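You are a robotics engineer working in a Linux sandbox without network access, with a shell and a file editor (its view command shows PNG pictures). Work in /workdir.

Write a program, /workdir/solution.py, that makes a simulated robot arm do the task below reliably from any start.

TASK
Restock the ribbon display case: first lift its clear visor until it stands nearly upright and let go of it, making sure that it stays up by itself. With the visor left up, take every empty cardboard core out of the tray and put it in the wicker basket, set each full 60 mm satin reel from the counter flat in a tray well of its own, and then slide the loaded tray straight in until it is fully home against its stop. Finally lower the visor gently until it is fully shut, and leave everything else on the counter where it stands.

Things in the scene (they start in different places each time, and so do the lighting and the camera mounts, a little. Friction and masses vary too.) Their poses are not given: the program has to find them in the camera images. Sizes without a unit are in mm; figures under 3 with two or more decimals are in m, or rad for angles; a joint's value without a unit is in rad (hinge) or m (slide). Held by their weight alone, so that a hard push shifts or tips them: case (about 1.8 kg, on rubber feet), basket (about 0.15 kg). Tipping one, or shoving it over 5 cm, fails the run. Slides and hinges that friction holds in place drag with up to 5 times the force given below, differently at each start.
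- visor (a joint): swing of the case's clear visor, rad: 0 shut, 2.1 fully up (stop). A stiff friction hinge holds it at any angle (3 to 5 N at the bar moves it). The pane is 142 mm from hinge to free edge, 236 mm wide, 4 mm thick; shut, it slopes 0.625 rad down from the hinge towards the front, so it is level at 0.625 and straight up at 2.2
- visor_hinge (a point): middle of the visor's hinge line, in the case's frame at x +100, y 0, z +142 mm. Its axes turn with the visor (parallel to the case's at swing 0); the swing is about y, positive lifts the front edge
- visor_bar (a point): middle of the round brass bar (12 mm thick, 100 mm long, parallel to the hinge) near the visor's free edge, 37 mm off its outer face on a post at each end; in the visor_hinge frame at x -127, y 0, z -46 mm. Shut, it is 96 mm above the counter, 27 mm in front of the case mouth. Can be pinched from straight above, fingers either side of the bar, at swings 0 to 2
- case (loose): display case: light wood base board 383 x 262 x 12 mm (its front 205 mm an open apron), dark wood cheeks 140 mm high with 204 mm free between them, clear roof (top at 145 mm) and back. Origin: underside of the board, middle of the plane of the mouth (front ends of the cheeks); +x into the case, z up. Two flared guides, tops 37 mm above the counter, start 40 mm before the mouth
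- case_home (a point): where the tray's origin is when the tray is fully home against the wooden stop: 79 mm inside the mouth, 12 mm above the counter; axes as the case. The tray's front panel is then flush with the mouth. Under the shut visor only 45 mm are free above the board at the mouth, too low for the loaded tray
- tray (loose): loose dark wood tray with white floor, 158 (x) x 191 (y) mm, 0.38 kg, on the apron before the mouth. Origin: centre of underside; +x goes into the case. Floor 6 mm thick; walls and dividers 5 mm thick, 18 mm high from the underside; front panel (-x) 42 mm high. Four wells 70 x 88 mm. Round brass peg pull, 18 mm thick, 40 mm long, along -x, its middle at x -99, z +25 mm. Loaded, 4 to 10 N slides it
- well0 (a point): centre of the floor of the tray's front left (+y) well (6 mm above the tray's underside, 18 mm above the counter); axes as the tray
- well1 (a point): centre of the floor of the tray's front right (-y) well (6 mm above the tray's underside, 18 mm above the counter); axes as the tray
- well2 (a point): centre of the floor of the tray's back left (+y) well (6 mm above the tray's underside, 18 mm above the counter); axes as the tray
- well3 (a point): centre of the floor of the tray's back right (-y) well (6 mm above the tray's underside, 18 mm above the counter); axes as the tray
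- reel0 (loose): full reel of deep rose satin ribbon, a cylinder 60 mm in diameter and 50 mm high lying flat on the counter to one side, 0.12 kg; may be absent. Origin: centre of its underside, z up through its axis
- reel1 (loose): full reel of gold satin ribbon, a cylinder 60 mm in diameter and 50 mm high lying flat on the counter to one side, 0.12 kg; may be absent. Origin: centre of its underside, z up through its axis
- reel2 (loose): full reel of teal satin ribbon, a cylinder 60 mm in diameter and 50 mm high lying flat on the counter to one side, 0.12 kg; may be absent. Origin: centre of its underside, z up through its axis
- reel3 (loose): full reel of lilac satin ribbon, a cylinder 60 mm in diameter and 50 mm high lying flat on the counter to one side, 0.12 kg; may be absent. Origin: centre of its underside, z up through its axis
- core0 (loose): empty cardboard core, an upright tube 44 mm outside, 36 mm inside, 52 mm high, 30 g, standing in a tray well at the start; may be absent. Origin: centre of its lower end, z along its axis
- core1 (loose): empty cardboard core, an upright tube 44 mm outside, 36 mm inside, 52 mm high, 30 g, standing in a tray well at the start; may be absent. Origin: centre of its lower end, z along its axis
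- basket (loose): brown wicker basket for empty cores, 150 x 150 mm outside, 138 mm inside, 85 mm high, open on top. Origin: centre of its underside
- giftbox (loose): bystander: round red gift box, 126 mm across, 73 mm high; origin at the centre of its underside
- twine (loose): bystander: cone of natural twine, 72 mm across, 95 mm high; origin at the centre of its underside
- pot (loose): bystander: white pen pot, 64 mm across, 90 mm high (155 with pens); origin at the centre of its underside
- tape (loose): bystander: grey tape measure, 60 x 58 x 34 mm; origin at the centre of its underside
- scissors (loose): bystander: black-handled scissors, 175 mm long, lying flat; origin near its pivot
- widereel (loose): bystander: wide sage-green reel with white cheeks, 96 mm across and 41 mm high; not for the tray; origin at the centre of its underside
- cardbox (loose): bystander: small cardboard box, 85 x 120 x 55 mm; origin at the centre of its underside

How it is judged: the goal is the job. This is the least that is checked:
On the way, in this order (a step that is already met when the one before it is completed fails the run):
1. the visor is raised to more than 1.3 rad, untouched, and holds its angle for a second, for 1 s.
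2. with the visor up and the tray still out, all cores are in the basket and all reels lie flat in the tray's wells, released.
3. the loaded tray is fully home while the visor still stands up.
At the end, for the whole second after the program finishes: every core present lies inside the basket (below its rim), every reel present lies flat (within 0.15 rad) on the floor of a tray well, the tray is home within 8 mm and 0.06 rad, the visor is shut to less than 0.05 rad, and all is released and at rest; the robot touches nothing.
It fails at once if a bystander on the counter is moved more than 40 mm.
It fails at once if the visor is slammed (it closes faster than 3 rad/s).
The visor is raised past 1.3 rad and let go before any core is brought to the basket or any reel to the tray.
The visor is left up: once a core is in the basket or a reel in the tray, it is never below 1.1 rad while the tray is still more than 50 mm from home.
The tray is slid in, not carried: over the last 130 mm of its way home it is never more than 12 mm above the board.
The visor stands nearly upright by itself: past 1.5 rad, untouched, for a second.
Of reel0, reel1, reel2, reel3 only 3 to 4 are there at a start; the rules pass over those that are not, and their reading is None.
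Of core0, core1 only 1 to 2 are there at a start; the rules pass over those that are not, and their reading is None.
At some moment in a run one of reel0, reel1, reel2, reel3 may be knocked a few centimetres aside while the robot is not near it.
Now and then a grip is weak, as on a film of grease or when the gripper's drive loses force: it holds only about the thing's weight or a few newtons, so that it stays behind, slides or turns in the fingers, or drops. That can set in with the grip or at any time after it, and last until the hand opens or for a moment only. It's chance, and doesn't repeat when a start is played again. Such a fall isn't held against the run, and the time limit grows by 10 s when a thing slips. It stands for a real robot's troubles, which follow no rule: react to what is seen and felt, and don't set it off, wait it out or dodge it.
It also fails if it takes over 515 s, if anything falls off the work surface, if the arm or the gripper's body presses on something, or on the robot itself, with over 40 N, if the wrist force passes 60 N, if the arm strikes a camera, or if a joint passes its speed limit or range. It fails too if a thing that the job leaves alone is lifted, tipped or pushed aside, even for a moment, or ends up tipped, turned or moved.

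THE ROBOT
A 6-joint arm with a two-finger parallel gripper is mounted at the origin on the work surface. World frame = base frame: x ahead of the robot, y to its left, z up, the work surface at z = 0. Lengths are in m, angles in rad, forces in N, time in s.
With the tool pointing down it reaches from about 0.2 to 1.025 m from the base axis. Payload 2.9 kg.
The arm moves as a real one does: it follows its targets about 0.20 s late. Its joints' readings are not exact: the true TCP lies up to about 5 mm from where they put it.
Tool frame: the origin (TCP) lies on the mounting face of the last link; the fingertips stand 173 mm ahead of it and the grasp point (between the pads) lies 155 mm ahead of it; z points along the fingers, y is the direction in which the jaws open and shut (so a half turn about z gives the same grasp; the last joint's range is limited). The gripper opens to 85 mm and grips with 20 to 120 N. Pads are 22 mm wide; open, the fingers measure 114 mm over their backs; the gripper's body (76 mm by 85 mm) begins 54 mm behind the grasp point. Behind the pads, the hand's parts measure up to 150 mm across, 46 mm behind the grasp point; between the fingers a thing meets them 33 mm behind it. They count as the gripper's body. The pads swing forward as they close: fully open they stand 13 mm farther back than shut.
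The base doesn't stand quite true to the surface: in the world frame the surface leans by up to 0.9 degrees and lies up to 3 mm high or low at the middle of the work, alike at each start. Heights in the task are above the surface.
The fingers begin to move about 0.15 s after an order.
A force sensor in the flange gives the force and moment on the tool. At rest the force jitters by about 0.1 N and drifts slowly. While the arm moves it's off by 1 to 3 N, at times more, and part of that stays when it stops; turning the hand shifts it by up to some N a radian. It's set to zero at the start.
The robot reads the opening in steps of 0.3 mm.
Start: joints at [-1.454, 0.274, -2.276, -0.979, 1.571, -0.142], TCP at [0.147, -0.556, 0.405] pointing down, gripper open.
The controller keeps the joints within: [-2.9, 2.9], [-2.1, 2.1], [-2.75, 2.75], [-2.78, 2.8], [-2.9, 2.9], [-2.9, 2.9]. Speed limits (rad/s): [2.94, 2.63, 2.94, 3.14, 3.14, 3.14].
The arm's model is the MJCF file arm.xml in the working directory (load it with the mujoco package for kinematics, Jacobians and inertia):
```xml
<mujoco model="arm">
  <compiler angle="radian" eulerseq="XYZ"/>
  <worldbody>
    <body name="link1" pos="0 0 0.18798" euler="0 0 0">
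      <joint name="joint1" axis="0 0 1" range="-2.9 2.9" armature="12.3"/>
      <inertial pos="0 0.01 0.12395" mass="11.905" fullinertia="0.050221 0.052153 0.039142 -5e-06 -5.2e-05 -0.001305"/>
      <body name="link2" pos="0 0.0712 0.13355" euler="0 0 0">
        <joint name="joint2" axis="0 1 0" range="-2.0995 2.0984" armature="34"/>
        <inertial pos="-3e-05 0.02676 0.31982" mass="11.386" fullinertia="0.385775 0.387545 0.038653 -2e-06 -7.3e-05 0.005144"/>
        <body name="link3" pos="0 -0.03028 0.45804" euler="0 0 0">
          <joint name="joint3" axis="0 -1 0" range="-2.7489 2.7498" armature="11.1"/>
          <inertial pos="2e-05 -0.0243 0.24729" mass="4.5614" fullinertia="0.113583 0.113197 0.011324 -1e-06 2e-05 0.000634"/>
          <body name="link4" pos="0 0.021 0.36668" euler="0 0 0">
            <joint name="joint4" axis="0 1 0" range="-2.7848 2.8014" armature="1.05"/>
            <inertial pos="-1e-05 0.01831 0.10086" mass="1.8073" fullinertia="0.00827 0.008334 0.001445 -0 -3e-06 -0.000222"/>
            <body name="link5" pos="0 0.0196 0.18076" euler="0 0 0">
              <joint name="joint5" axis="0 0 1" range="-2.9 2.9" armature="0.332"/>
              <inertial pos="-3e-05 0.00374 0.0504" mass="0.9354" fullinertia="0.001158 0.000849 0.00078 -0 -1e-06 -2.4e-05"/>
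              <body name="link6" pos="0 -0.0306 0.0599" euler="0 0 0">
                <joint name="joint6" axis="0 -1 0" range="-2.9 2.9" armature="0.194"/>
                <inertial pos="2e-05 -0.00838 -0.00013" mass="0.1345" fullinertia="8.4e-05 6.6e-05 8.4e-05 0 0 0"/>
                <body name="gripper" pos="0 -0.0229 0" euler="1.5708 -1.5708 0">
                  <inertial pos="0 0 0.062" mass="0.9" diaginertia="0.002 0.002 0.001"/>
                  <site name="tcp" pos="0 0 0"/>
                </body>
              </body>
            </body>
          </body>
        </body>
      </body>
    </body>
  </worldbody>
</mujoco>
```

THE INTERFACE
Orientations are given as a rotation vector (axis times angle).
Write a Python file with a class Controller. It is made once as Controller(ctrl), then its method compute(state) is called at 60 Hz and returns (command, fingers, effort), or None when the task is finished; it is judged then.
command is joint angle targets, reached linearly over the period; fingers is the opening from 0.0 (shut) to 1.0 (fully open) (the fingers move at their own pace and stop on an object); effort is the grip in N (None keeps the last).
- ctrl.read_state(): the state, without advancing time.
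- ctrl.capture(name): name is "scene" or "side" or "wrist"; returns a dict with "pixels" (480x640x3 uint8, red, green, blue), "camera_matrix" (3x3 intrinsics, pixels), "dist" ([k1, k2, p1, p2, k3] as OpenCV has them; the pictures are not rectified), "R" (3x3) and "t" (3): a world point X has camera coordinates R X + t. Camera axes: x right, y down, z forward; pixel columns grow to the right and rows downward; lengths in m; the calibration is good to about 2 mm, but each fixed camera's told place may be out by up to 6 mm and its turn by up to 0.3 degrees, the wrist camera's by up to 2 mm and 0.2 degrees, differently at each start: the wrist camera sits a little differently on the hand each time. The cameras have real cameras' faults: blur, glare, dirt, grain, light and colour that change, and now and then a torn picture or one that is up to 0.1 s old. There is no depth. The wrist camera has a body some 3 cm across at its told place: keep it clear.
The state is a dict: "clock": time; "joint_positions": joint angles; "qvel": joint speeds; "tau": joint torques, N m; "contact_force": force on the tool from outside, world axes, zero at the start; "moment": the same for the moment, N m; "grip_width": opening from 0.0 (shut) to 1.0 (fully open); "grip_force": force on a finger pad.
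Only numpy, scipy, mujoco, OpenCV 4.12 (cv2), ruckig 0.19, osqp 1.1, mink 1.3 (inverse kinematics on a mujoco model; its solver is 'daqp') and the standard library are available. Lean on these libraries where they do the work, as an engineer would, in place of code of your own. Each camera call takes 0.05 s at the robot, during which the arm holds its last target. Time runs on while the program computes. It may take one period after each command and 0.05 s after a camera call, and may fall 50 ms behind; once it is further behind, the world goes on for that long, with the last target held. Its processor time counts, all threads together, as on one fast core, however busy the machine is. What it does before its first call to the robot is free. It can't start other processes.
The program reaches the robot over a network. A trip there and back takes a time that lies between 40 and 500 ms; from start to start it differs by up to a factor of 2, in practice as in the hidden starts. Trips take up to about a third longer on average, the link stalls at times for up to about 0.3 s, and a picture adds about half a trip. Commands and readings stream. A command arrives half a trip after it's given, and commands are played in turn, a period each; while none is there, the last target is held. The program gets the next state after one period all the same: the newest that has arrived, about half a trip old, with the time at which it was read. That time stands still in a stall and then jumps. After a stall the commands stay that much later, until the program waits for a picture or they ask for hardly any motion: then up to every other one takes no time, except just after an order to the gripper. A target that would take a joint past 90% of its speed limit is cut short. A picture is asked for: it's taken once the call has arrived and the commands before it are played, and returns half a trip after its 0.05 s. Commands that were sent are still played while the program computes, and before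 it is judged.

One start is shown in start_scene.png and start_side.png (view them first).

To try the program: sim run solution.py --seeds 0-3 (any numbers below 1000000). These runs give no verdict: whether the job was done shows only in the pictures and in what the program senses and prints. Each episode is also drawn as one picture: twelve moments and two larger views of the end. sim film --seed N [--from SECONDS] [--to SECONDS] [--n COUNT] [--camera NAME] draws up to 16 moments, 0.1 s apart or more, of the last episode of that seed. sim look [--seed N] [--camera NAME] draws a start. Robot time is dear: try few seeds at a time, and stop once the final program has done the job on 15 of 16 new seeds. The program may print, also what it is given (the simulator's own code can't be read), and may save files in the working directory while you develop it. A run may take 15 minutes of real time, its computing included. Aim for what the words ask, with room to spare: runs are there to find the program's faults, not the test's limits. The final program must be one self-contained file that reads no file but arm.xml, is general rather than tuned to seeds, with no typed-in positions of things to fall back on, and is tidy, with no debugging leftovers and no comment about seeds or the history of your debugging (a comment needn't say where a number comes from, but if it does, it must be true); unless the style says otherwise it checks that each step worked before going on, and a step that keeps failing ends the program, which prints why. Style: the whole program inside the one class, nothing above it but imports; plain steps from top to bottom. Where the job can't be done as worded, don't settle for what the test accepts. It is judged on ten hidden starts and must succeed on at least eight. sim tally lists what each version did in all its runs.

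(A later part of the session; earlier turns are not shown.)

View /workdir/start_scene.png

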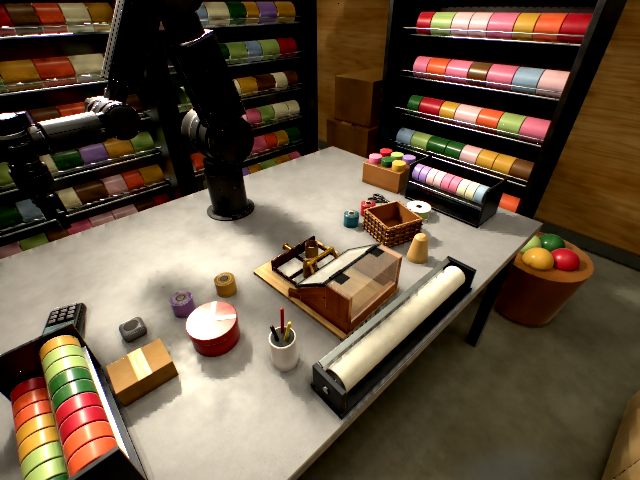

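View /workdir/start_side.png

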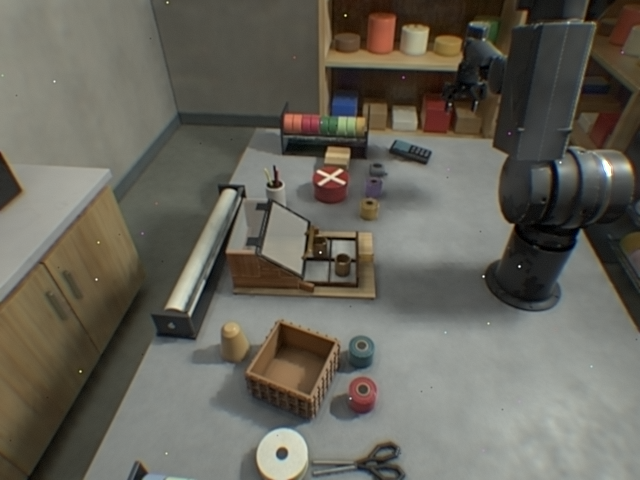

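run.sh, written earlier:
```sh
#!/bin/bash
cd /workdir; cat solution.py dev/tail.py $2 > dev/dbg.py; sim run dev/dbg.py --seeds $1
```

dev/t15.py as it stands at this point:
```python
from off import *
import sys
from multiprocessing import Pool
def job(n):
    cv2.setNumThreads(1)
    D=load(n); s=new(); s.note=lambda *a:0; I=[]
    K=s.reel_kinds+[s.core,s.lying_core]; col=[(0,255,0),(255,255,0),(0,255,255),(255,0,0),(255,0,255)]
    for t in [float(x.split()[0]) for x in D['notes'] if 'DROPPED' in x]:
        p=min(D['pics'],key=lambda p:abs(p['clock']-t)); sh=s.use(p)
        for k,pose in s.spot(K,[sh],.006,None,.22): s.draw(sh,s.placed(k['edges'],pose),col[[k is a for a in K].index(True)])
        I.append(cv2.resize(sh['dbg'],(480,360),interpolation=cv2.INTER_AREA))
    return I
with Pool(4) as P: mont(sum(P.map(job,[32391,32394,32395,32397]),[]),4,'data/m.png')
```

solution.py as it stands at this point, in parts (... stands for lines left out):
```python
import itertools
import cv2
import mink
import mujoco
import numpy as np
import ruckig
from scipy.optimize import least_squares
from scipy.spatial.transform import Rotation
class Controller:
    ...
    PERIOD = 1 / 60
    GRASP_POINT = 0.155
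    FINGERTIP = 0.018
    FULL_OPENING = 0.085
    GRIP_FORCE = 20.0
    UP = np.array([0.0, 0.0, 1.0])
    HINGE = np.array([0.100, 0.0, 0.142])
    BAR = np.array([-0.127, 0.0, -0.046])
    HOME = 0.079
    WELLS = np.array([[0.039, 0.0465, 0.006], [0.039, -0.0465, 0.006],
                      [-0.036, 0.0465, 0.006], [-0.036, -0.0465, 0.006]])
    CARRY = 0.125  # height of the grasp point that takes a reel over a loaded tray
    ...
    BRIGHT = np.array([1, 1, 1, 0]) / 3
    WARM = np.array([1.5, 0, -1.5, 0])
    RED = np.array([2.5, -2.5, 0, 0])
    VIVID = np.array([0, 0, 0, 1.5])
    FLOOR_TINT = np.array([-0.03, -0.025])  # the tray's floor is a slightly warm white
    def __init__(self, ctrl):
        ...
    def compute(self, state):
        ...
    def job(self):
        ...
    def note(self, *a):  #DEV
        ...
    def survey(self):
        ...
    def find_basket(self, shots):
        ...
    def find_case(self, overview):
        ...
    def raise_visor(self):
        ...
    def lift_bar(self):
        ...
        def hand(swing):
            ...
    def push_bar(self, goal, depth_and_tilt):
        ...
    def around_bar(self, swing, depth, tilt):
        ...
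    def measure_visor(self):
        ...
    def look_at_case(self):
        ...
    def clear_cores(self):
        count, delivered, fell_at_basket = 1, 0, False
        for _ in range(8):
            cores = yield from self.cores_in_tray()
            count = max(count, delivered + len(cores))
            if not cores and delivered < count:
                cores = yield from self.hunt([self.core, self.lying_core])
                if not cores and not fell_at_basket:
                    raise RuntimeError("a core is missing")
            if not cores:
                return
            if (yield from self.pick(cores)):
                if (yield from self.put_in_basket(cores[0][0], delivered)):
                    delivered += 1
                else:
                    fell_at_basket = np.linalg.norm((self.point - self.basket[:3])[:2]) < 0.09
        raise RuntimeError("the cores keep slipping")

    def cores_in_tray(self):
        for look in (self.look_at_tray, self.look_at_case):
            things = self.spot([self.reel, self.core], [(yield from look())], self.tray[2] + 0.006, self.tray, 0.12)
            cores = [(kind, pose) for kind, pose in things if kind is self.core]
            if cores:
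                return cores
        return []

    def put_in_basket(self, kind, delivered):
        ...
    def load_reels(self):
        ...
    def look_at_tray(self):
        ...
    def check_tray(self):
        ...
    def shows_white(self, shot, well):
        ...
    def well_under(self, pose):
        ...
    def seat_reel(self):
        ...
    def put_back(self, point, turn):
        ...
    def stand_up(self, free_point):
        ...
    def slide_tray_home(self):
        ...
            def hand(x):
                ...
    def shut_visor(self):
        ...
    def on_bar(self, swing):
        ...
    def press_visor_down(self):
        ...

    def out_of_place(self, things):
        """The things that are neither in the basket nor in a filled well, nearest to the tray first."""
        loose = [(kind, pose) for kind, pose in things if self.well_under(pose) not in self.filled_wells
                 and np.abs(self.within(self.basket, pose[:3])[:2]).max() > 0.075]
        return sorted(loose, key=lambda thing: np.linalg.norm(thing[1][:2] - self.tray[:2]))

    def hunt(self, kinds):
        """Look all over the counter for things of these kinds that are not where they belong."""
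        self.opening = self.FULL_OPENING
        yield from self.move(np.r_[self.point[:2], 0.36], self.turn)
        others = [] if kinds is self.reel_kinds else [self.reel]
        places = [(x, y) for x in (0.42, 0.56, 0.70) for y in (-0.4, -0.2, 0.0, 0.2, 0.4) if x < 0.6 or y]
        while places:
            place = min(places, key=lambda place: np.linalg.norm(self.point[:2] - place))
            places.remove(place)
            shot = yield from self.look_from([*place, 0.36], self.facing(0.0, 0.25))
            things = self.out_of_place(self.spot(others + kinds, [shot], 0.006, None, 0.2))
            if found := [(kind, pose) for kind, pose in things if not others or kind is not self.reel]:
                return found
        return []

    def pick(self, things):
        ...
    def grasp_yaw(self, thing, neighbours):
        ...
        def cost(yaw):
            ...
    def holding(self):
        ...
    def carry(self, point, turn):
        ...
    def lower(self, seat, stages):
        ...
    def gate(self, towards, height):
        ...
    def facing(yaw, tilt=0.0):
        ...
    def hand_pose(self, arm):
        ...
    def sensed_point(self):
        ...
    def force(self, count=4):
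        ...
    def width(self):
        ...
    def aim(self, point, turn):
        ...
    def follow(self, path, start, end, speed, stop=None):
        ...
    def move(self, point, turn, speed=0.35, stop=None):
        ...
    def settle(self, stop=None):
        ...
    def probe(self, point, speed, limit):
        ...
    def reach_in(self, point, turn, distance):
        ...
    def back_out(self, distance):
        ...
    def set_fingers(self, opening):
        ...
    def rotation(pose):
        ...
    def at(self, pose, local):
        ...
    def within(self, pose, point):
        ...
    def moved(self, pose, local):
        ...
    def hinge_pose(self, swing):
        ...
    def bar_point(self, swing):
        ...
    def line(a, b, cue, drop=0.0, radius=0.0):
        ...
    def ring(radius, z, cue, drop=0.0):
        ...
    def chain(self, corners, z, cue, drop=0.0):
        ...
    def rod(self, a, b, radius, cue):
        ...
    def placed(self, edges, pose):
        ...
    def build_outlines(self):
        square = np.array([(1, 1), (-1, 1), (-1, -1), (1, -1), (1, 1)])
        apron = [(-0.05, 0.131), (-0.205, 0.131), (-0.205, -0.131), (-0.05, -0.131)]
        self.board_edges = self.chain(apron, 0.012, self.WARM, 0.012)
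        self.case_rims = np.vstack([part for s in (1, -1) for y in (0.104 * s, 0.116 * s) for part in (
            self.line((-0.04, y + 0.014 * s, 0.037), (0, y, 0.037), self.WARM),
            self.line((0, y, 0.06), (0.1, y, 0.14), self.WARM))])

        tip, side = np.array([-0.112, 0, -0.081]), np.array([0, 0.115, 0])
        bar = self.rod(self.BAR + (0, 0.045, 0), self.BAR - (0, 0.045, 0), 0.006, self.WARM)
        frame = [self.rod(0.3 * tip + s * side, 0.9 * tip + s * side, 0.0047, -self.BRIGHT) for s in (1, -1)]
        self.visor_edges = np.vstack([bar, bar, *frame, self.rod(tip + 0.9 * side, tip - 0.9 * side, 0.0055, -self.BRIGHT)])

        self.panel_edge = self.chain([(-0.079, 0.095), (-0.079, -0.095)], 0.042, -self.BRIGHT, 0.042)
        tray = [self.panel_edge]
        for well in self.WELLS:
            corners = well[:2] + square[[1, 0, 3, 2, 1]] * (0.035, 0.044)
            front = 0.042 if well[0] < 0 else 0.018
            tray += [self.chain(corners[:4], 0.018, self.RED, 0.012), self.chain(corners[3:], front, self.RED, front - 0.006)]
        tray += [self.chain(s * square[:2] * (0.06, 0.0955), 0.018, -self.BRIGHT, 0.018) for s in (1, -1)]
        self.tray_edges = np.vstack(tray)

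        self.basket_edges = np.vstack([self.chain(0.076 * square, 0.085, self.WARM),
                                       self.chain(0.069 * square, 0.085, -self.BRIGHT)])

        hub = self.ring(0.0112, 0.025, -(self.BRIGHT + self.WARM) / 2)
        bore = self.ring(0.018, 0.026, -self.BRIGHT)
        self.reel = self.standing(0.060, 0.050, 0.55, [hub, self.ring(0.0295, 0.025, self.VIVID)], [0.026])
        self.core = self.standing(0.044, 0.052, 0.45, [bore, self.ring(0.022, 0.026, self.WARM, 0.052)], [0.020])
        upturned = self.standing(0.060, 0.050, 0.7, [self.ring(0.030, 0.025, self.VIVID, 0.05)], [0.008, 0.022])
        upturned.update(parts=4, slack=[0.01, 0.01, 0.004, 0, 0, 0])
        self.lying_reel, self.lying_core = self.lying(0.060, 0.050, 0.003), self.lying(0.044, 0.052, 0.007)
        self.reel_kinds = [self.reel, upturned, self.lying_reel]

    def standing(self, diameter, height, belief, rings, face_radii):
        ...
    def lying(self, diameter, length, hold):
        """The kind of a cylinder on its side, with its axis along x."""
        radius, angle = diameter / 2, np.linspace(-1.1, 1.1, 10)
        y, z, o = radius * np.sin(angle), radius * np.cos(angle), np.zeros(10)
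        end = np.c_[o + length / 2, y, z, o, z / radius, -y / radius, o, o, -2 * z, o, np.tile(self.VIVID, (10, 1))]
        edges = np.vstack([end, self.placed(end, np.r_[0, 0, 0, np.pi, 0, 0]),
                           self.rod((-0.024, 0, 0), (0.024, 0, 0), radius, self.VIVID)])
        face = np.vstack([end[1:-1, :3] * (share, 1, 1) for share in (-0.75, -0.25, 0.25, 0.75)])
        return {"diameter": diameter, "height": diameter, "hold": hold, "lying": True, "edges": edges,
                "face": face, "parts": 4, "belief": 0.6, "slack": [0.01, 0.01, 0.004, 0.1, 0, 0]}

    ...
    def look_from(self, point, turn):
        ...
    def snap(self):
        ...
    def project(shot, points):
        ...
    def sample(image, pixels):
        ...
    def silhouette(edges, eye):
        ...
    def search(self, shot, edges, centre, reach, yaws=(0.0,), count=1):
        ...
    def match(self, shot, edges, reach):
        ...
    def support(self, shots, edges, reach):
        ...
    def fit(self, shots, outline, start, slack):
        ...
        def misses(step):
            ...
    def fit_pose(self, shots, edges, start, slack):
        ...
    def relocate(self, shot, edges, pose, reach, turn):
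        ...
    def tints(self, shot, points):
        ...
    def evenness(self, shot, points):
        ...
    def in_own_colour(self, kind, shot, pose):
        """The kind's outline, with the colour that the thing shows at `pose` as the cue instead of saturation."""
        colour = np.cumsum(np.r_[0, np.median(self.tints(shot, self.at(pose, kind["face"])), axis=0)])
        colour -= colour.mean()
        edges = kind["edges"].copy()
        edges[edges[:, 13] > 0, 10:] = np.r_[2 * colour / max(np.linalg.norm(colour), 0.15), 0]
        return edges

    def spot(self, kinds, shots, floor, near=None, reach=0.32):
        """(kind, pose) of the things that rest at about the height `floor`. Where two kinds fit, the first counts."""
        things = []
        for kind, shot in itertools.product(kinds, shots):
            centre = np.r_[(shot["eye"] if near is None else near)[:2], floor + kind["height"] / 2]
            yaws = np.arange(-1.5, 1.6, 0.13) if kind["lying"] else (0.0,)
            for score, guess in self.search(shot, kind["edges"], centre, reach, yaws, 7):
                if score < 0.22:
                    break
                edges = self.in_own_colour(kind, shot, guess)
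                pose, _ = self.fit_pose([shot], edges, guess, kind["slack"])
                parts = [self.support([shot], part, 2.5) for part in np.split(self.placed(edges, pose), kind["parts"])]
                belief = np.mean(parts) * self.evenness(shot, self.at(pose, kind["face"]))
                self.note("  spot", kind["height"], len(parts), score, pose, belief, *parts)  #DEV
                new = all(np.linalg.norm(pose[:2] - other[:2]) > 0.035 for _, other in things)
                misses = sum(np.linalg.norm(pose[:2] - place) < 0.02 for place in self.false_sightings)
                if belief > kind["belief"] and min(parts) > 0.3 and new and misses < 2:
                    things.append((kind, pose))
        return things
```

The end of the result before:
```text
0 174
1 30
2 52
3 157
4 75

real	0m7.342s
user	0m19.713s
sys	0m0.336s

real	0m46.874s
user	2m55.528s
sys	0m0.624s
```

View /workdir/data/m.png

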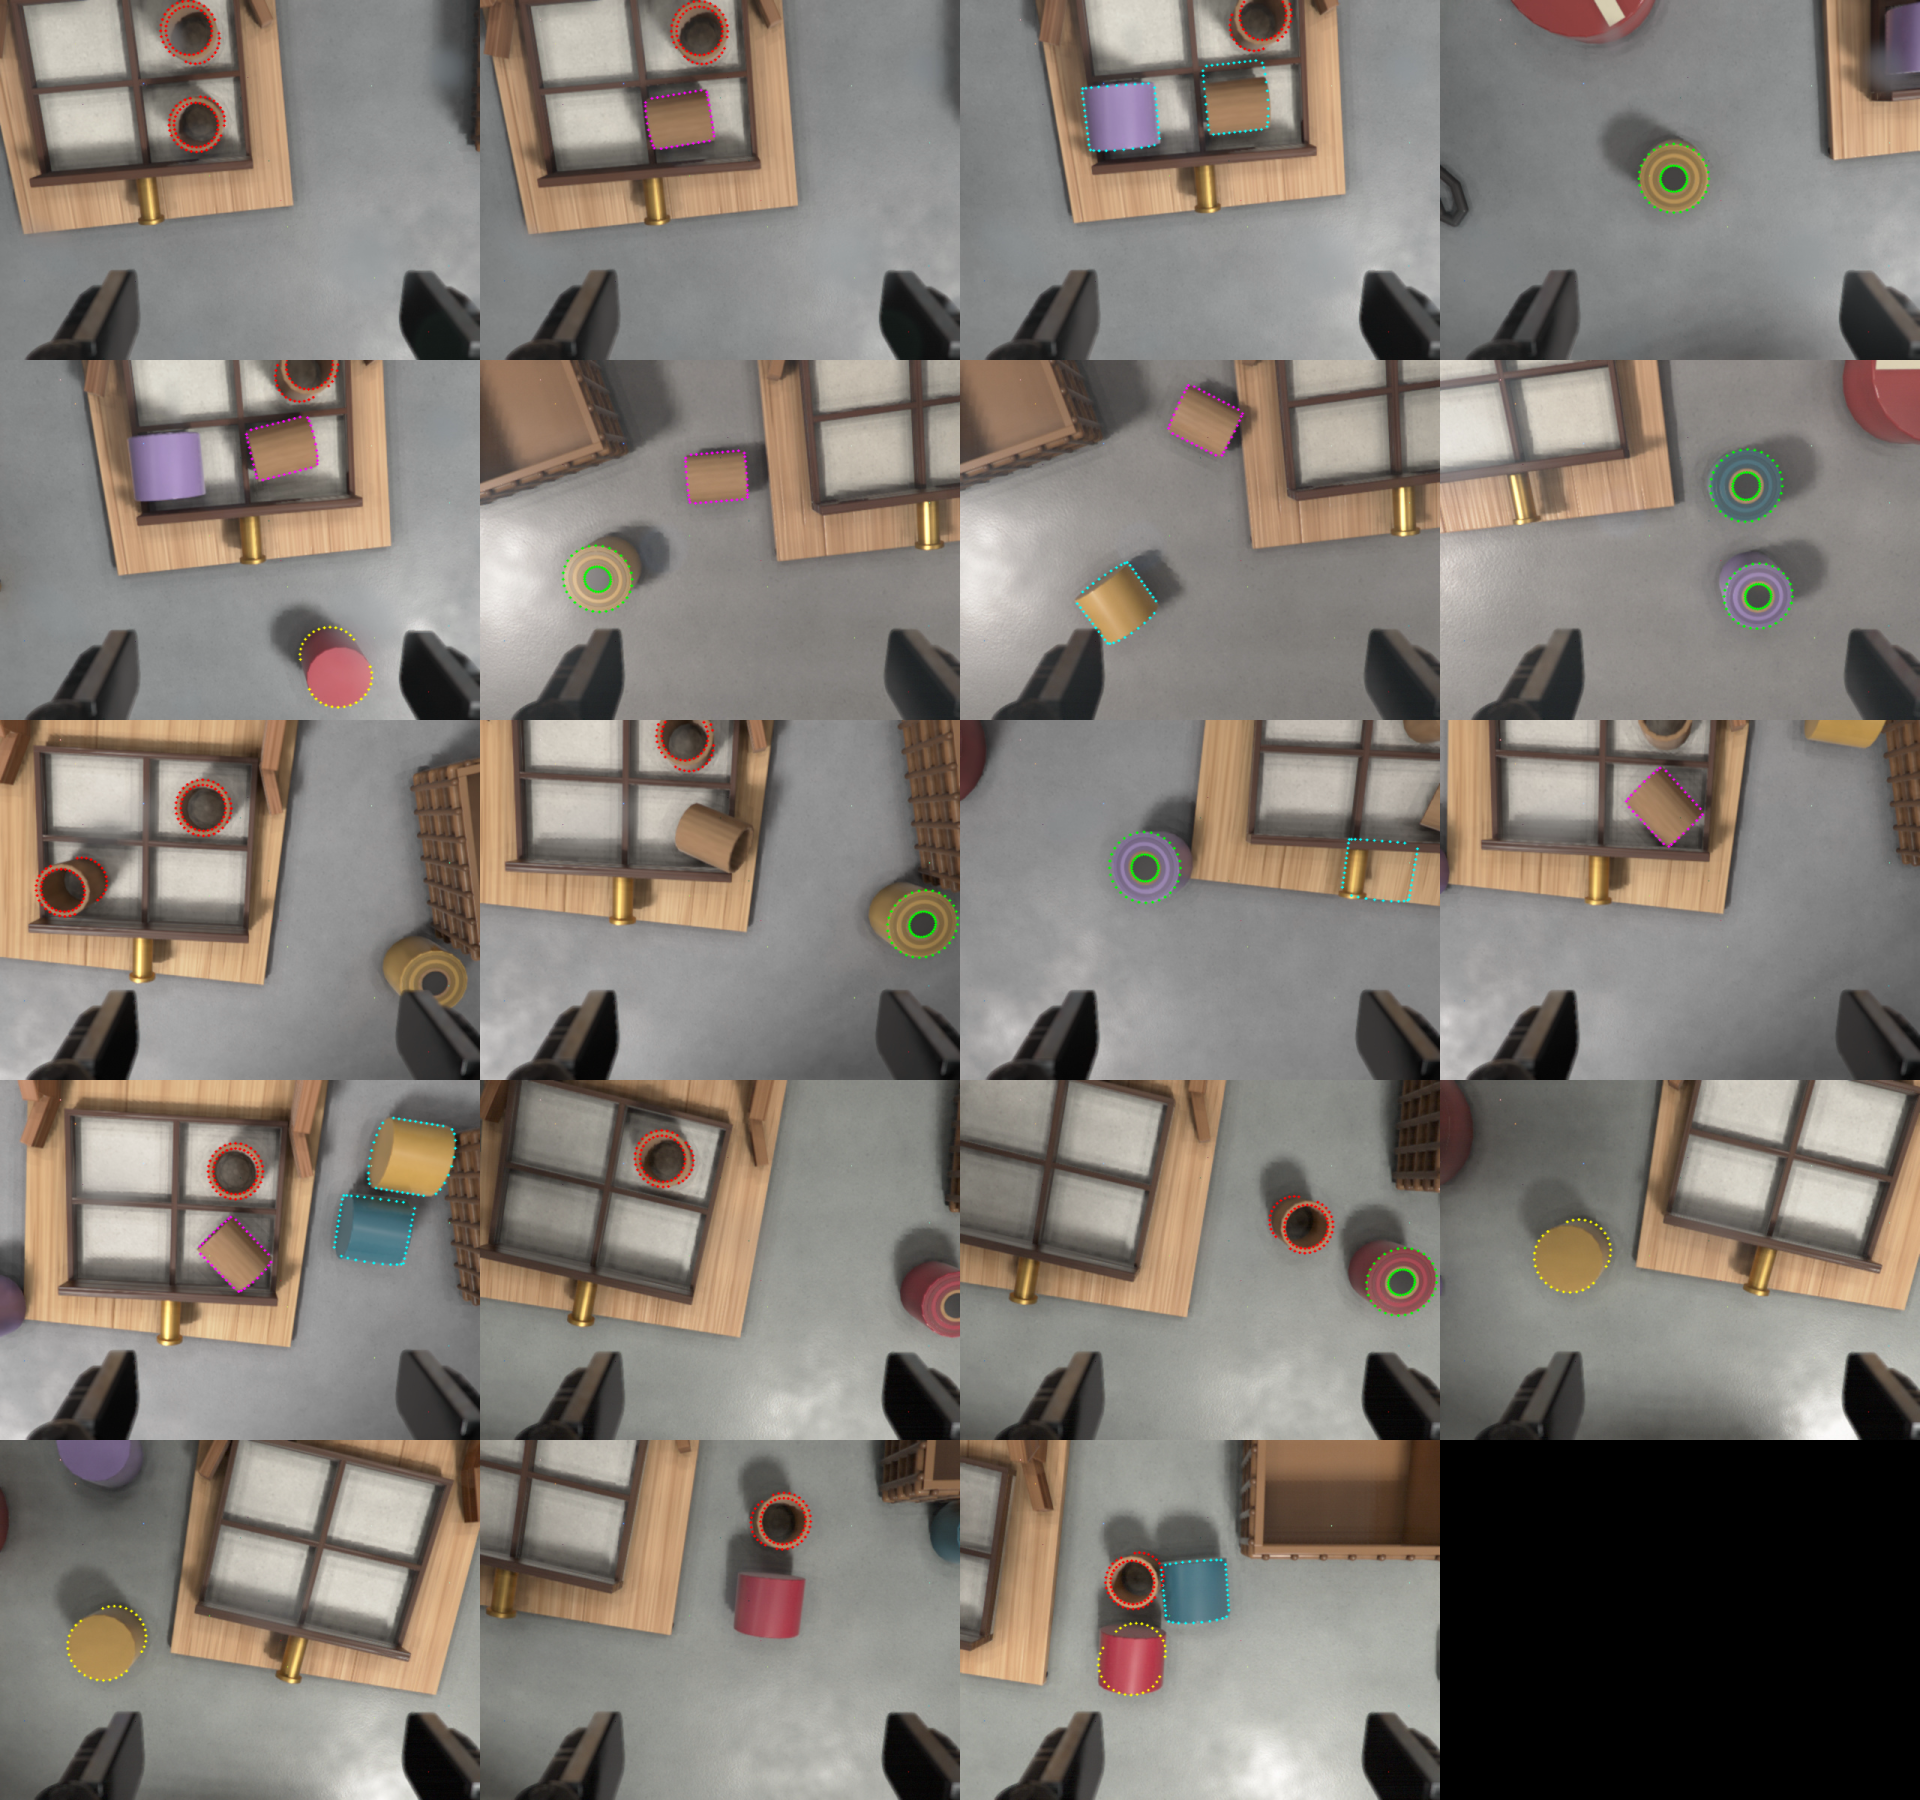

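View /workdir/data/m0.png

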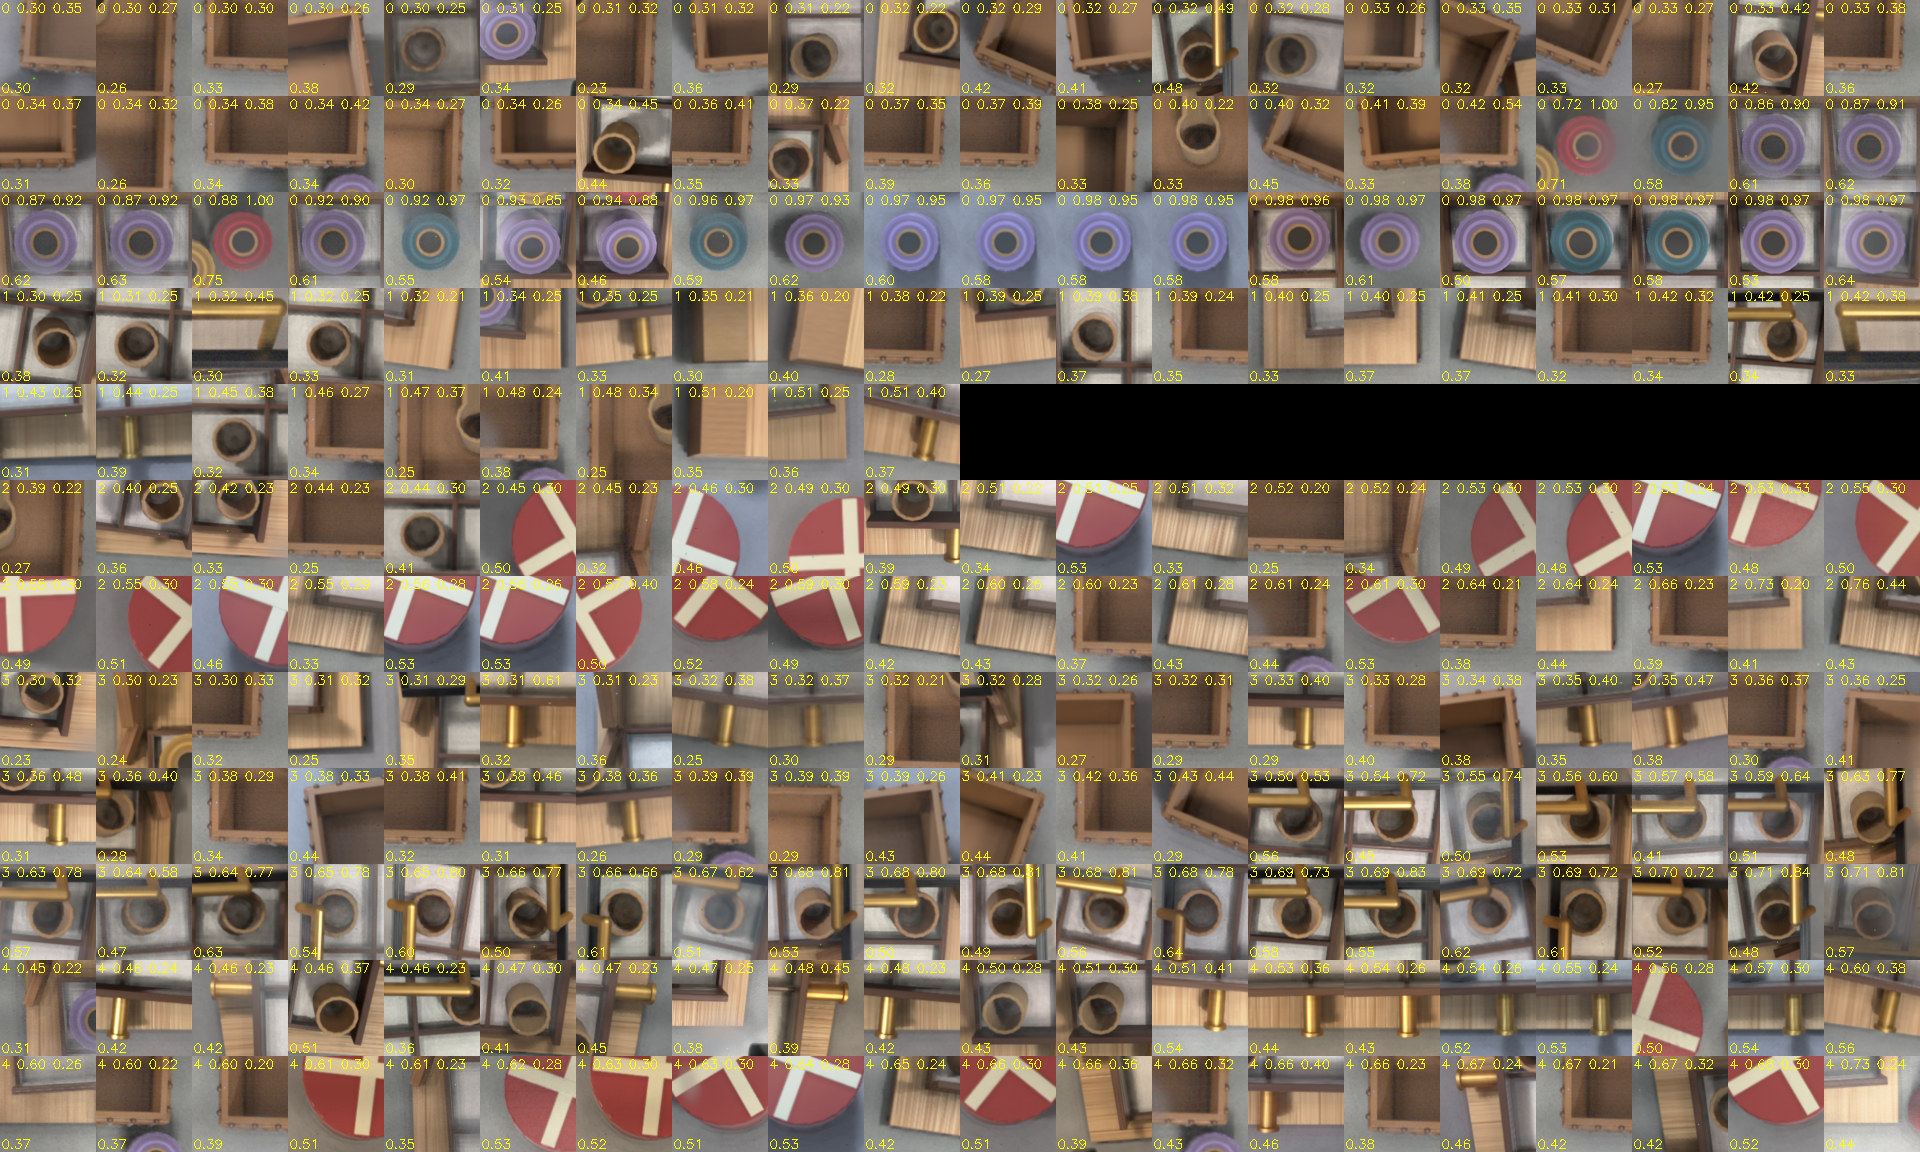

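```bash
cd /workdir && python - <<'E'
s=open('solution.py').read()
s=s[:s.index("    def spot(self,")]+'''    def sighting(self, kind, shot, guess):
        """Fit a kind of thing to a picture. Return (belief, kind, pose); belief is 0 if part of the outline is absent."""
        edges = self.in_own_colour(kind, shot, guess)
        pose, _ = self.fit_pose([shot], edges, guess, kind["slack"])
        parts = [self.support([shot], part, 2.5) for part in np.split(self.placed(edges, pose), kind["parts"])]
        self.note("  spot", kind["height"], len(parts), pose, np.mean(parts) * self.evenness(shot, self.at(pose, kind["face"])), *parts)  #DEV
        return (min(parts) > 0.47) * np.mean(parts) * self.evenness(shot, self.at(pose, kind["face"])), kind, pose

    def spot(self, kinds, shots, floor, near=None, reach=0.32):
        """(kind, pose) of the things that rest at about the height `floor`. Where two kinds fit, the better counts."""
        sightings, things = [], []
        for kind, shot in itertools.product(kinds, shots):
            centre = np.r_[(shot["eye"] if near is None else near)[:2], floor + kind["height"] / 2]
            for yaws in np.split(np.arange(-1.5, 1.6, 0.13), 3) if kind["lying"] else [(0.0,)]:
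                found = self.search(shot, kind["edges"], centre, reach, yaws, 7)
                sightings += [self.sighting(kind, shot, guess) for score, guess in found if score > 0.24]
        for belief, kind, pose in sorted(sightings, key=lambda sighting: -sighting[0]):
            new = all(np.linalg.norm(pose[:2] - other[:2]) > 0.035 for _, other in things)
            misses = sum(np.linalg.norm(pose[:2] - place) < 0.02 for place in self.false_sightings)
            if belief > kind["belief"] and new and misses < 2:
                things.append((kind, pose))
        return things
'''
s=s.replace("0.052, 0.45, [bore","0.052, 0.5, [bore").replace('"belief": 0.6,','"belief": 0.68,')
open('solution.py','w').write(s)
t=open('dev/t15.py').read()
t=t.replace("s.note=lambda *a:0;","cur=[]; s.note=lambda *a:cur.append(a);").replace("col[[k is a for a in K].index(True)])","col[[k is a for a in K].index(True)]); a=[a for a in cur if a[3] is pose][0]; cv2.putText(sh['dbg'],'%.2f %.2f'%(a[4],min(a[5:])),tuple(s.project(sh,pose[:3]).astype(int)-(45,0)),0,.7,(255,255,255),2)")
t=t.replace("[sh],.006,None,.22","[sh],.003,None,.22")
open('dev/t15.py','w').write(t)
E
time python dev/t15.py
```

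View /workdir/data/m.png

```text

real	0m8.991s
user	0m28.181s
sys	0m0.261s
```

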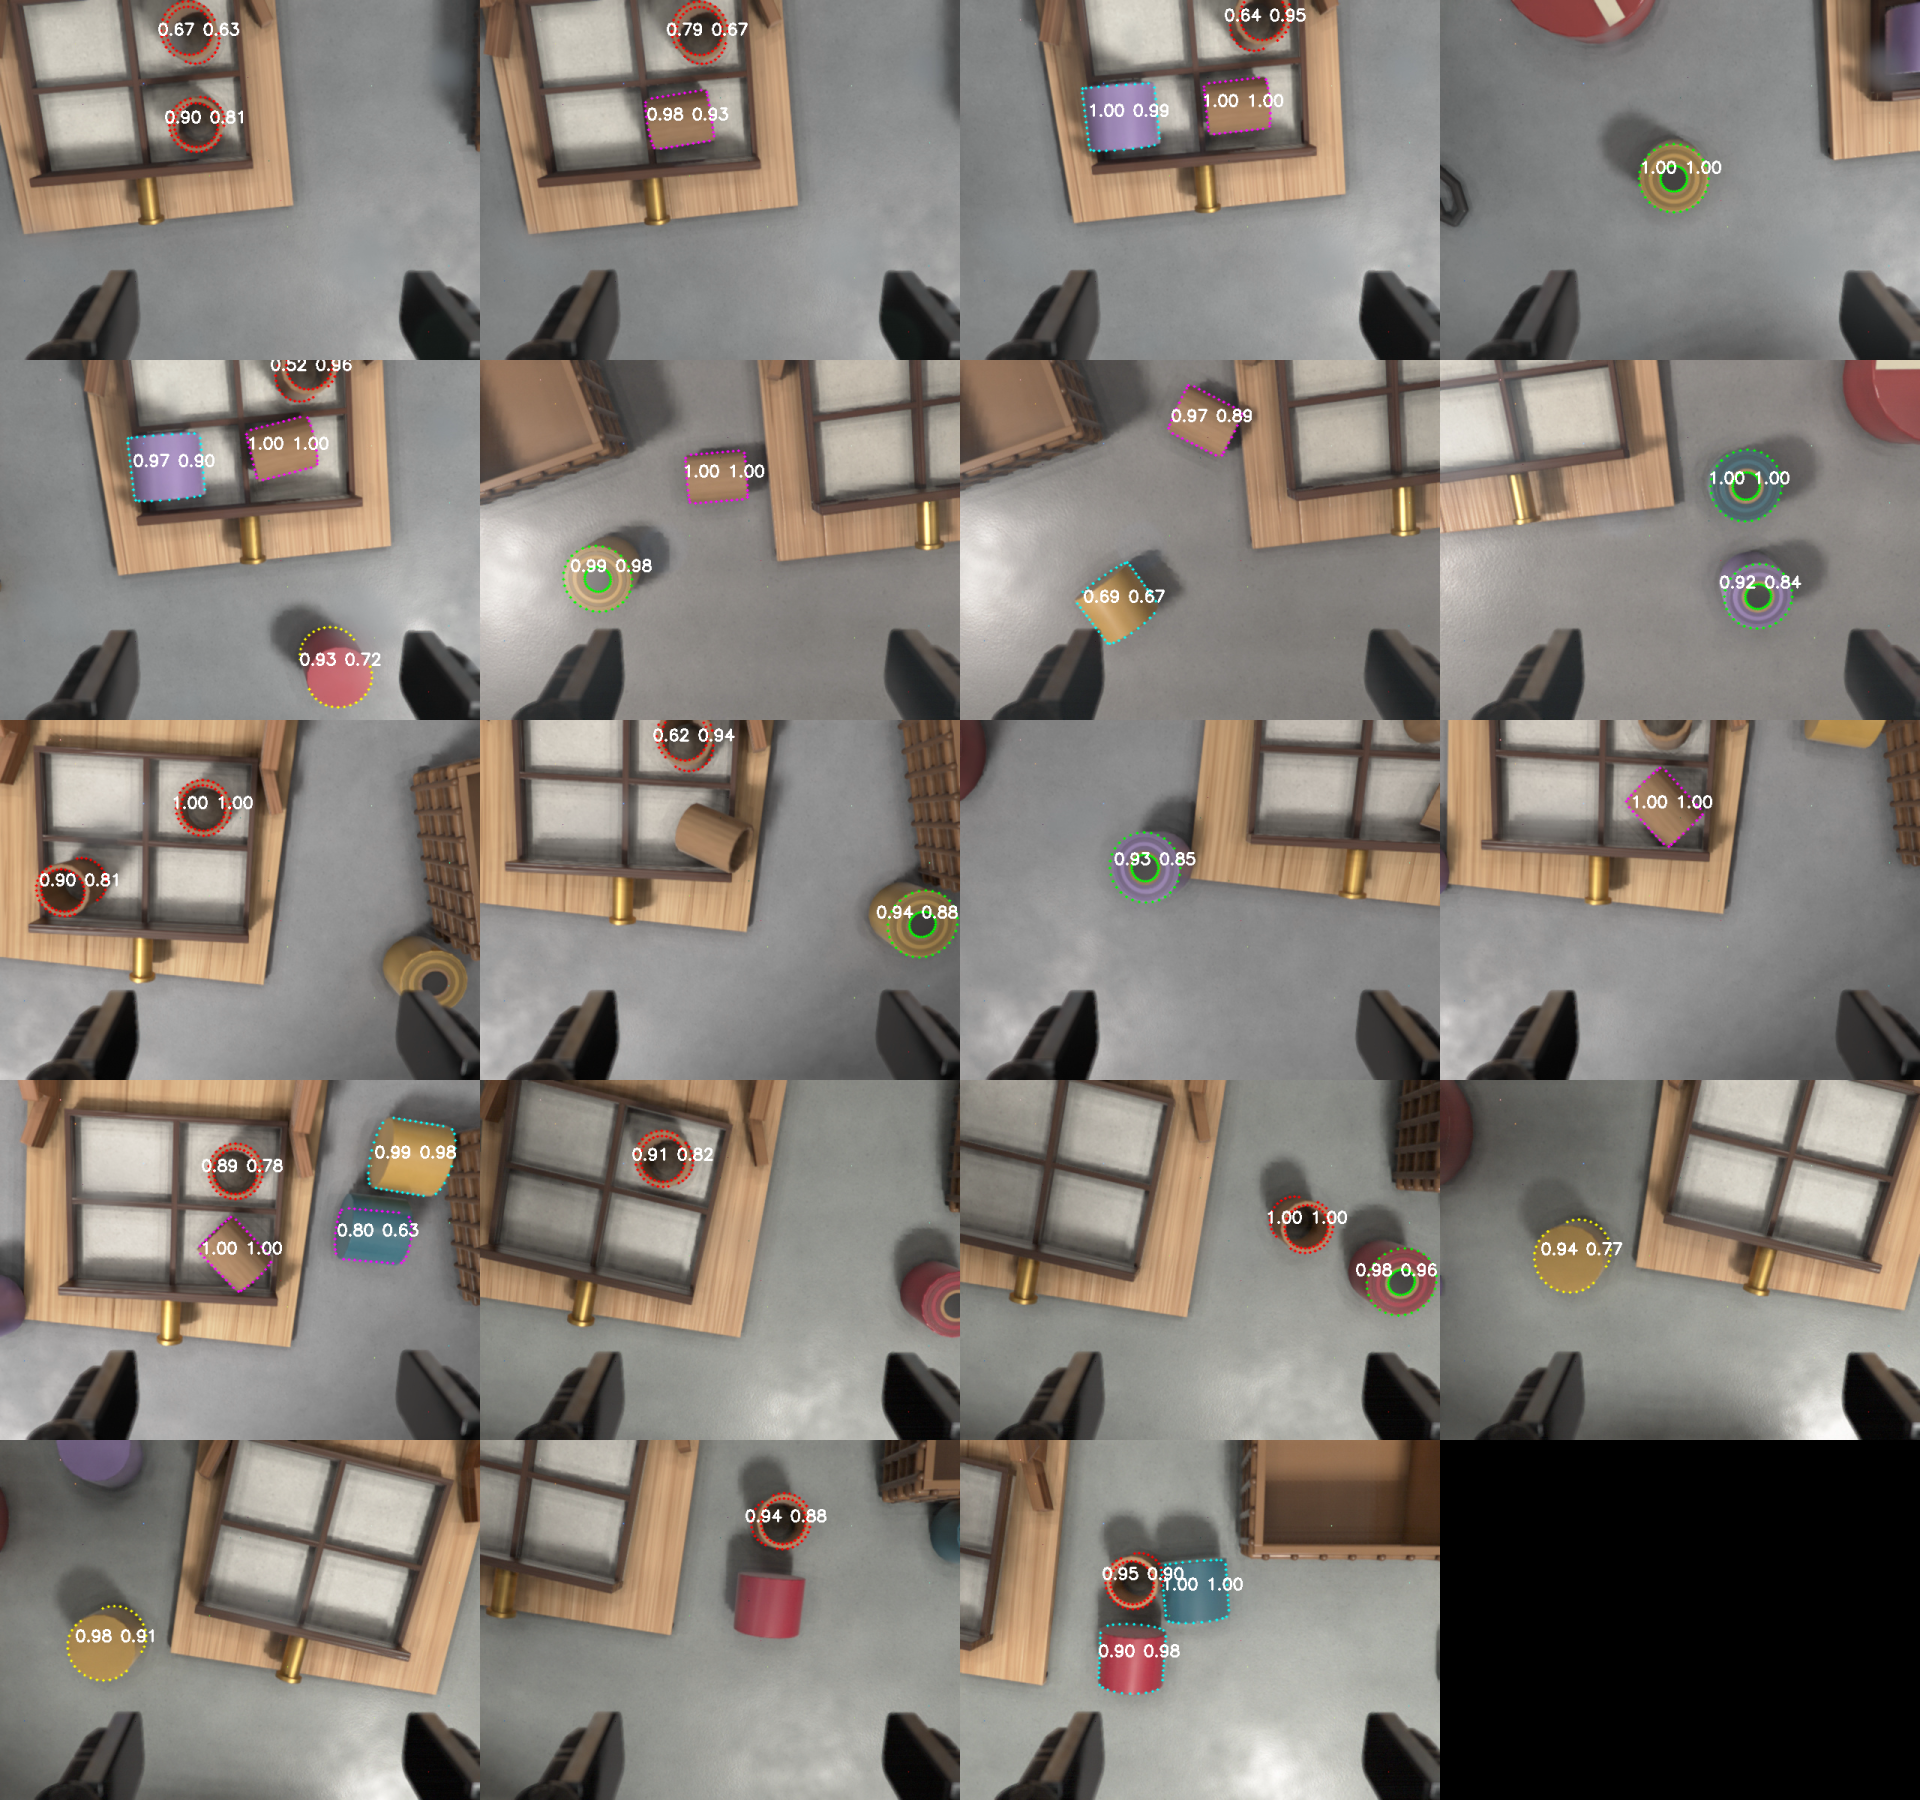

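```bash
cd /workdir && python - <<'E'
s=open('solution.py').read()
def rep(a,b):
    global s
    assert s.count(a)==1,(a,s.count(a)); s=s.replace(a,b)
rep('"belief": 0.68,','"belief": 0.72,')
rep('''            things = self.spot([self.reel, self.core], [(yield from look())], self.tray[2] + 0.006, self.tray, 0.12)
            cores = [(kind, pose) for kind, pose in things if kind is self.core]
''','''            cores = self.spot([self.core], [(yield from look())], self.tray[2] + 0.006, self.tray, 0.12)
''')
rep("self.hunt([self.core, self.lying_core])",'self.hunt([self.core, self.lying_core], [self.reel])')
rep('''    def hunt(self, kinds):
        """Look all over the counter for things of these kinds that are not where they belong."""''','''    def hunt(self, kinds, lookalikes=()):
        """Look all over the counter for things of these kinds that are not where they belong."""''')
rep("        others = [] if kinds is self.reel_kinds else [self.reel]\n","")
rep('''self.spot(others + kinds, [shot], 0.006, None, 0.2))
            if found := [(kind, pose) for kind, pose in things if not others or kind is not self.reel]:
''','''self.spot([*kinds, *lookalikes], [shot], 0.003, None, 0.2))
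            found = [(kind, pose) for kind, pose in things if any(kind is wanted for wanted in kinds)]
            if found:
''')
open('solution.py','w').write(s)
E
cat > dev/x4.py <<'E'
    drops=None
    def job(s):
        s.arm.update(np.array(s.state["joint_positions"]))
        s.point, s.turn = s.hand_pose(s.arm)
        yield from s.survey(); yield from s.raise_visor()
        s.rng=np.random.default_rng(int(abs(s.case[0])*1e5)); s.drops=1
        yield from s.clear_cores(); s.drops=1
        yield from s.load_reels(); s.note('LOADED')
    def carry(s,point,turn):
        d=np.linalg.norm((point-s.point)[:2])
        if s.drops and d>.1 and s.holding():
            s.drops-=1; n=int(s.rng.uniform(.2,.9)*d/.18*60); w=s.width()
            g=super().carry(point,turn); k=0
            for _ in g:
                k+=1; s.force_open=w+.003 if n<=k<n+25 else None
                if k==n: s.note('DROP',s.point)
                yield
            s.force_open=None
        else: yield from super().carry(point,turn)
    force_open=None
    _c=compute
    def compute(s,st):
        r=s._c(st)
        if r is not None and s.force_open: r=(r[0],s.force_open/.085,r[2])
        return r
E
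time dev/run.sh 17-20 dev/x4.py 2>&1 | grep -v "case moved\| tray \[" | cut -c1-170
```

```text
seed 17: ran (114.51 s, 9.81 s of it while the program computed)
  peaks (forces smoothed over 0.04 s; joint_speed as a share of its limit): {'wrist_N': 20.15, 'joint_speed': 0.64}
  printed:
    LOG data/run_20979.pkl
       7.5 basket [0.5742 0.3514 0.     0.099  0.     0.    ] 0.745
      16.7 case [ 0.6393 -0.0207 -0.0036 -0.0394  0.0171 -0.0046] 0.898 [ 0.001  -0.0001  0.    ]
      16.7 reel count 3
      34.0 stroke 0.010 [  0.4812   0.0637 -17.6394]
      40.3 visor 1.688 0.996
      49.7 stroke 0.018 [-8.4964 -0.1249  9.033 ]
      56.1 visor 1.944 0.978
      62.4 thing 0.052 False [ 0.603  -0.0802  0.038   0.      0.      0.    ] 0.915 -0.500
      66.5 grip 0.042
      67.8 DROP [ 0.597  -0.0566  0.1268]
    Stopped at 112 s: a core is missing
seed 18: ran (254.79 s, 5.44 s of it while the program computed)
  peaks (forces smoothed over 0.04 s; joint_speed as a share of its limit): {'wrist_N': 26.36, 'joint_speed': 0.65}
  printed:
    LOG data/run_20978.pkl
       8.2 basket [ 0.5662  0.3543  0.     -0.326   0.      0.    ] 0.919
      18.6 case [ 0.612  -0.0209 -0.0032  0.0751  0.0161  0.0004] 0.896 [-0.001   0.0001  0.    ]
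      18.6 reel count 4
      37.0 stroke 0.010 [ -1.0216  -0.0881 -15.2419]
      43.8 visor 1.701 0.979
      53.9 stroke 0.018 [-7.8234 -0.6584  8.3423]
      60.6 visor 1.982 0.856
      67.6 thing 0.052 False [0.4998 0.0338 0.0379 0.     0.     0.    ] 0.931 0.000
      72.1 grip 0.044
      73.5 DROP [0.4923 0.0842 0.1325]
      91.7 thing 0.044 True [ 0.4716  0.1728  0.0155 -1.3704  0.      0.    ] 0.980 -1.361
      96.1 grip 0.043
     107.4 delivered [0.5927 0.3453 0.041 ] 0.043
     116.7 in tray set()
     125.1 thing 0.050 False [0.4263 0.2786 0.0236 0.     0.     0.    ] 1.000 1.400
     129.4 grip 0.059
     131.4 DROP [0.4831 0.1818 0.125 ]
     133.6 placed 0 [ 0.     -0.      0.0745] 0.000
     137.3 in tray set()
     145.3 thing 0.050 False [0.4625 0.1787 0.0231 0.     0.     0.    ] 0.976 0.000
     149.7 grip 0.059
     161.6 placed 0 [0.0003 0.     0.0015] 0.059
     164.9 in tray {0} [0.0393 0.0481 0.0316]
     172.8 thing 0.050 False [0.3985 0.3358 0.0219 0.     0.     0.    ] 0.951 0.000
     177.2 grip 0.059
     189.7 placed 1 [-0.0002  0.0001  0.0026] 0.059
     193.0 in tray {0, 1} [0.0393 0.0481 0.0316] [ 0.0391 -0.0454  0.0317]
     204.7 thing 0.050 False [ 0.427  -0.2624  0.0288  0.      0.      0.    ] 0.960 0.000
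     209.0 grip 0.059
     218.0 placed 3 [ 0.0002 -0.      0.0063] 0.059
     221.3 in tray {0, 1, 3} [ 0.0389 -0.0453  0.0316] [0.039  0.0482 0.0316] [-0.0373 -0.0466  0.0304]
     229.1 thing 0.050 False [ 0.423  -0.3887  0.029   0.      0.      0.    ] 0.991 0.000
     233.3 grip 0.059
     246.0 placed 2 [0.0002 0.     0.0019] 0.059
     249.3 in tray {0, 1, 2, 3} [ 0.0391 -0.0454  0.0317] [0.0391 0.0481 0.0316] [-0.0372  0.0475  0.0304] [-0.0371 -0.0466  0.0304]
     252.4 LOADED
seed 19: ran (270.47 s, 27.5 s of it while the program computed)
  peaks (forces smoothed over 0.04 s; joint_speed as a share of its limit): {'wrist_N': 19.28, 'joint_speed': 0.64}
  printed:
    LOG data/run_20981.pkl
       7.6 basket [ 0.5751 -0.3462  0.     -0.0352  0.      0.    ] 0.709
      17.2 case [ 0.6238  0.0328 -0.0046 -0.1509  0.013  -0.0071] 0.945 [ 0.0003 -0.0013  0.    ]
      17.2 reel count 4
      35.2 stroke 0.010 [-5.6443 -1.2405  0.4665]
      41.6 visor 1.734 0.983
      51.0 stroke 0.018 [-5.0068 -0.638   5.4398]
      57.4 visor 1.994 0.941
      63.8 thing 0.052 False [0.5093 0.1124 0.0377 0.     0.     0.    ] 0.939 -0.200
      67.8 grip 0.044
      69.1 DROP [0.504  0.0765 0.1278]
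     106.4 thing 0.044 True [ 0.5015  0.1169  0.0326 -1.7136  0.      0.    ] 0.793 1.429
     110.0 grip 0.051
     127.1 thing 0.044 True [ 0.5061  0.1175  0.0338 -1.7306  0.      0.    ] 0.844 1.417
     130.8 grip 0.051
     148.0 thing 0.044 True [ 0.5105  0.1168  0.0337 -1.7486  0.      0.    ] 0.852 1.397
     151.7 grip 0.051
     168.5 thing 0.044 True [0.515  0.1161 0.0335 1.3734 0.     0.    ] 0.827 1.388
     172.2 grip 0.051
    Stopped at 268 s: a core is missing
seed 20: ran (232.63 s, 7.94 s of it while the program computed)
  peaks (forces smoothed over 0.04 s; joint_speed as a share of its limit): {'wrist_N': 23.65, 'joint_speed': 0.65}
  printed:
    LOG data/run_20980.pkl
       7.8 basket [ 0.565  -0.3719  0.     -0.3833  0.      0.    ] 0.773
      17.8 case [ 0.6187  0.0006 -0.004   0.0186  0.0158 -0.0019] 0.922 [-0.0006 -0.0005  0.    ]
      17.8 reel count 3
      35.8 stroke 0.010 [  3.4538  -0.3472 -16.8033]
      42.5 visor 1.698 0.981
      52.4 stroke 0.018 [-7.9358  0.0055  8.5488]
      59.0 visor 1.951 0.889
      65.8 thing 0.052 False [ 0.5838 -0.0615  0.0366  0.      0.      0.    ] 0.952 -0.400
      70.2 grip 0.043
      78.9 thing 0.052 False [ 0.5838 -0.0622  0.0366  0.      0.      0.    ] 0.950 -0.400
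      83.1 grip 0.042
      93.5 delivered [ 0.591  -0.3824  0.048 ] 0.042
     102.6 in tray set()
     110.2 thing 0.050 False [0.4192 0.2693 0.0207 0.     0.     0.    ] 0.945 0.100
     114.5 grip 0.059
     116.9 DROP [0.5331 0.1068 0.125 ]
     118.4 placed 0 [ 0.     -0.      0.0753] 0.000
     122.1 in tray set()
     129.7 thing 0.050 False [0.4242 0.391  0.019  0.     0.     0.    ] 0.984 0.100
     134.1 grip 0.059
     147.8 placed 0 [ 0.      0.     -0.0009] 0.059
     151.1 in tray {0} [0.0396 0.0478 0.0317]
     162.6 thing 0.050 False [ 0.4147 -0.3715  0.0287  0.      0.      0.    ] 0.919 0.100
     166.6 grip 0.059
     178.2 placed 1 [-0.     0.     0.003] 0.059
     181.4 in tray {0, 1} [0.0396 0.0478 0.0317] [ 0.0382 -0.0454  0.0315]
     209.6 thing 0.050 False [0.5369 0.2082 0.0174 0.     0.     0.    ] 0.914 0.100
     213.7 grip 0.059
     227.0 placed 2 [ 0.0001  0.0002 -0.0023] 0.059
     230.3 in tray {0, 1, 2} [0.0397 0.0478 0.0317] [ 0.0383 -0.0455  0.0315]
     230.3 LOADED
seed 17 drawn, picture: /workdir/pics/film_64_17.png
seed 18 drawn, picture: /workdir/pics/film_64_18.png
seed 19 drawn, picture: /workdir/pics/film_64_19.png
seed 20 drawn, picture: /workdir/pics/film_64_20.png
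4 run

real	5m40.440s
user	0m0.040s
sys	0m0.006s
```

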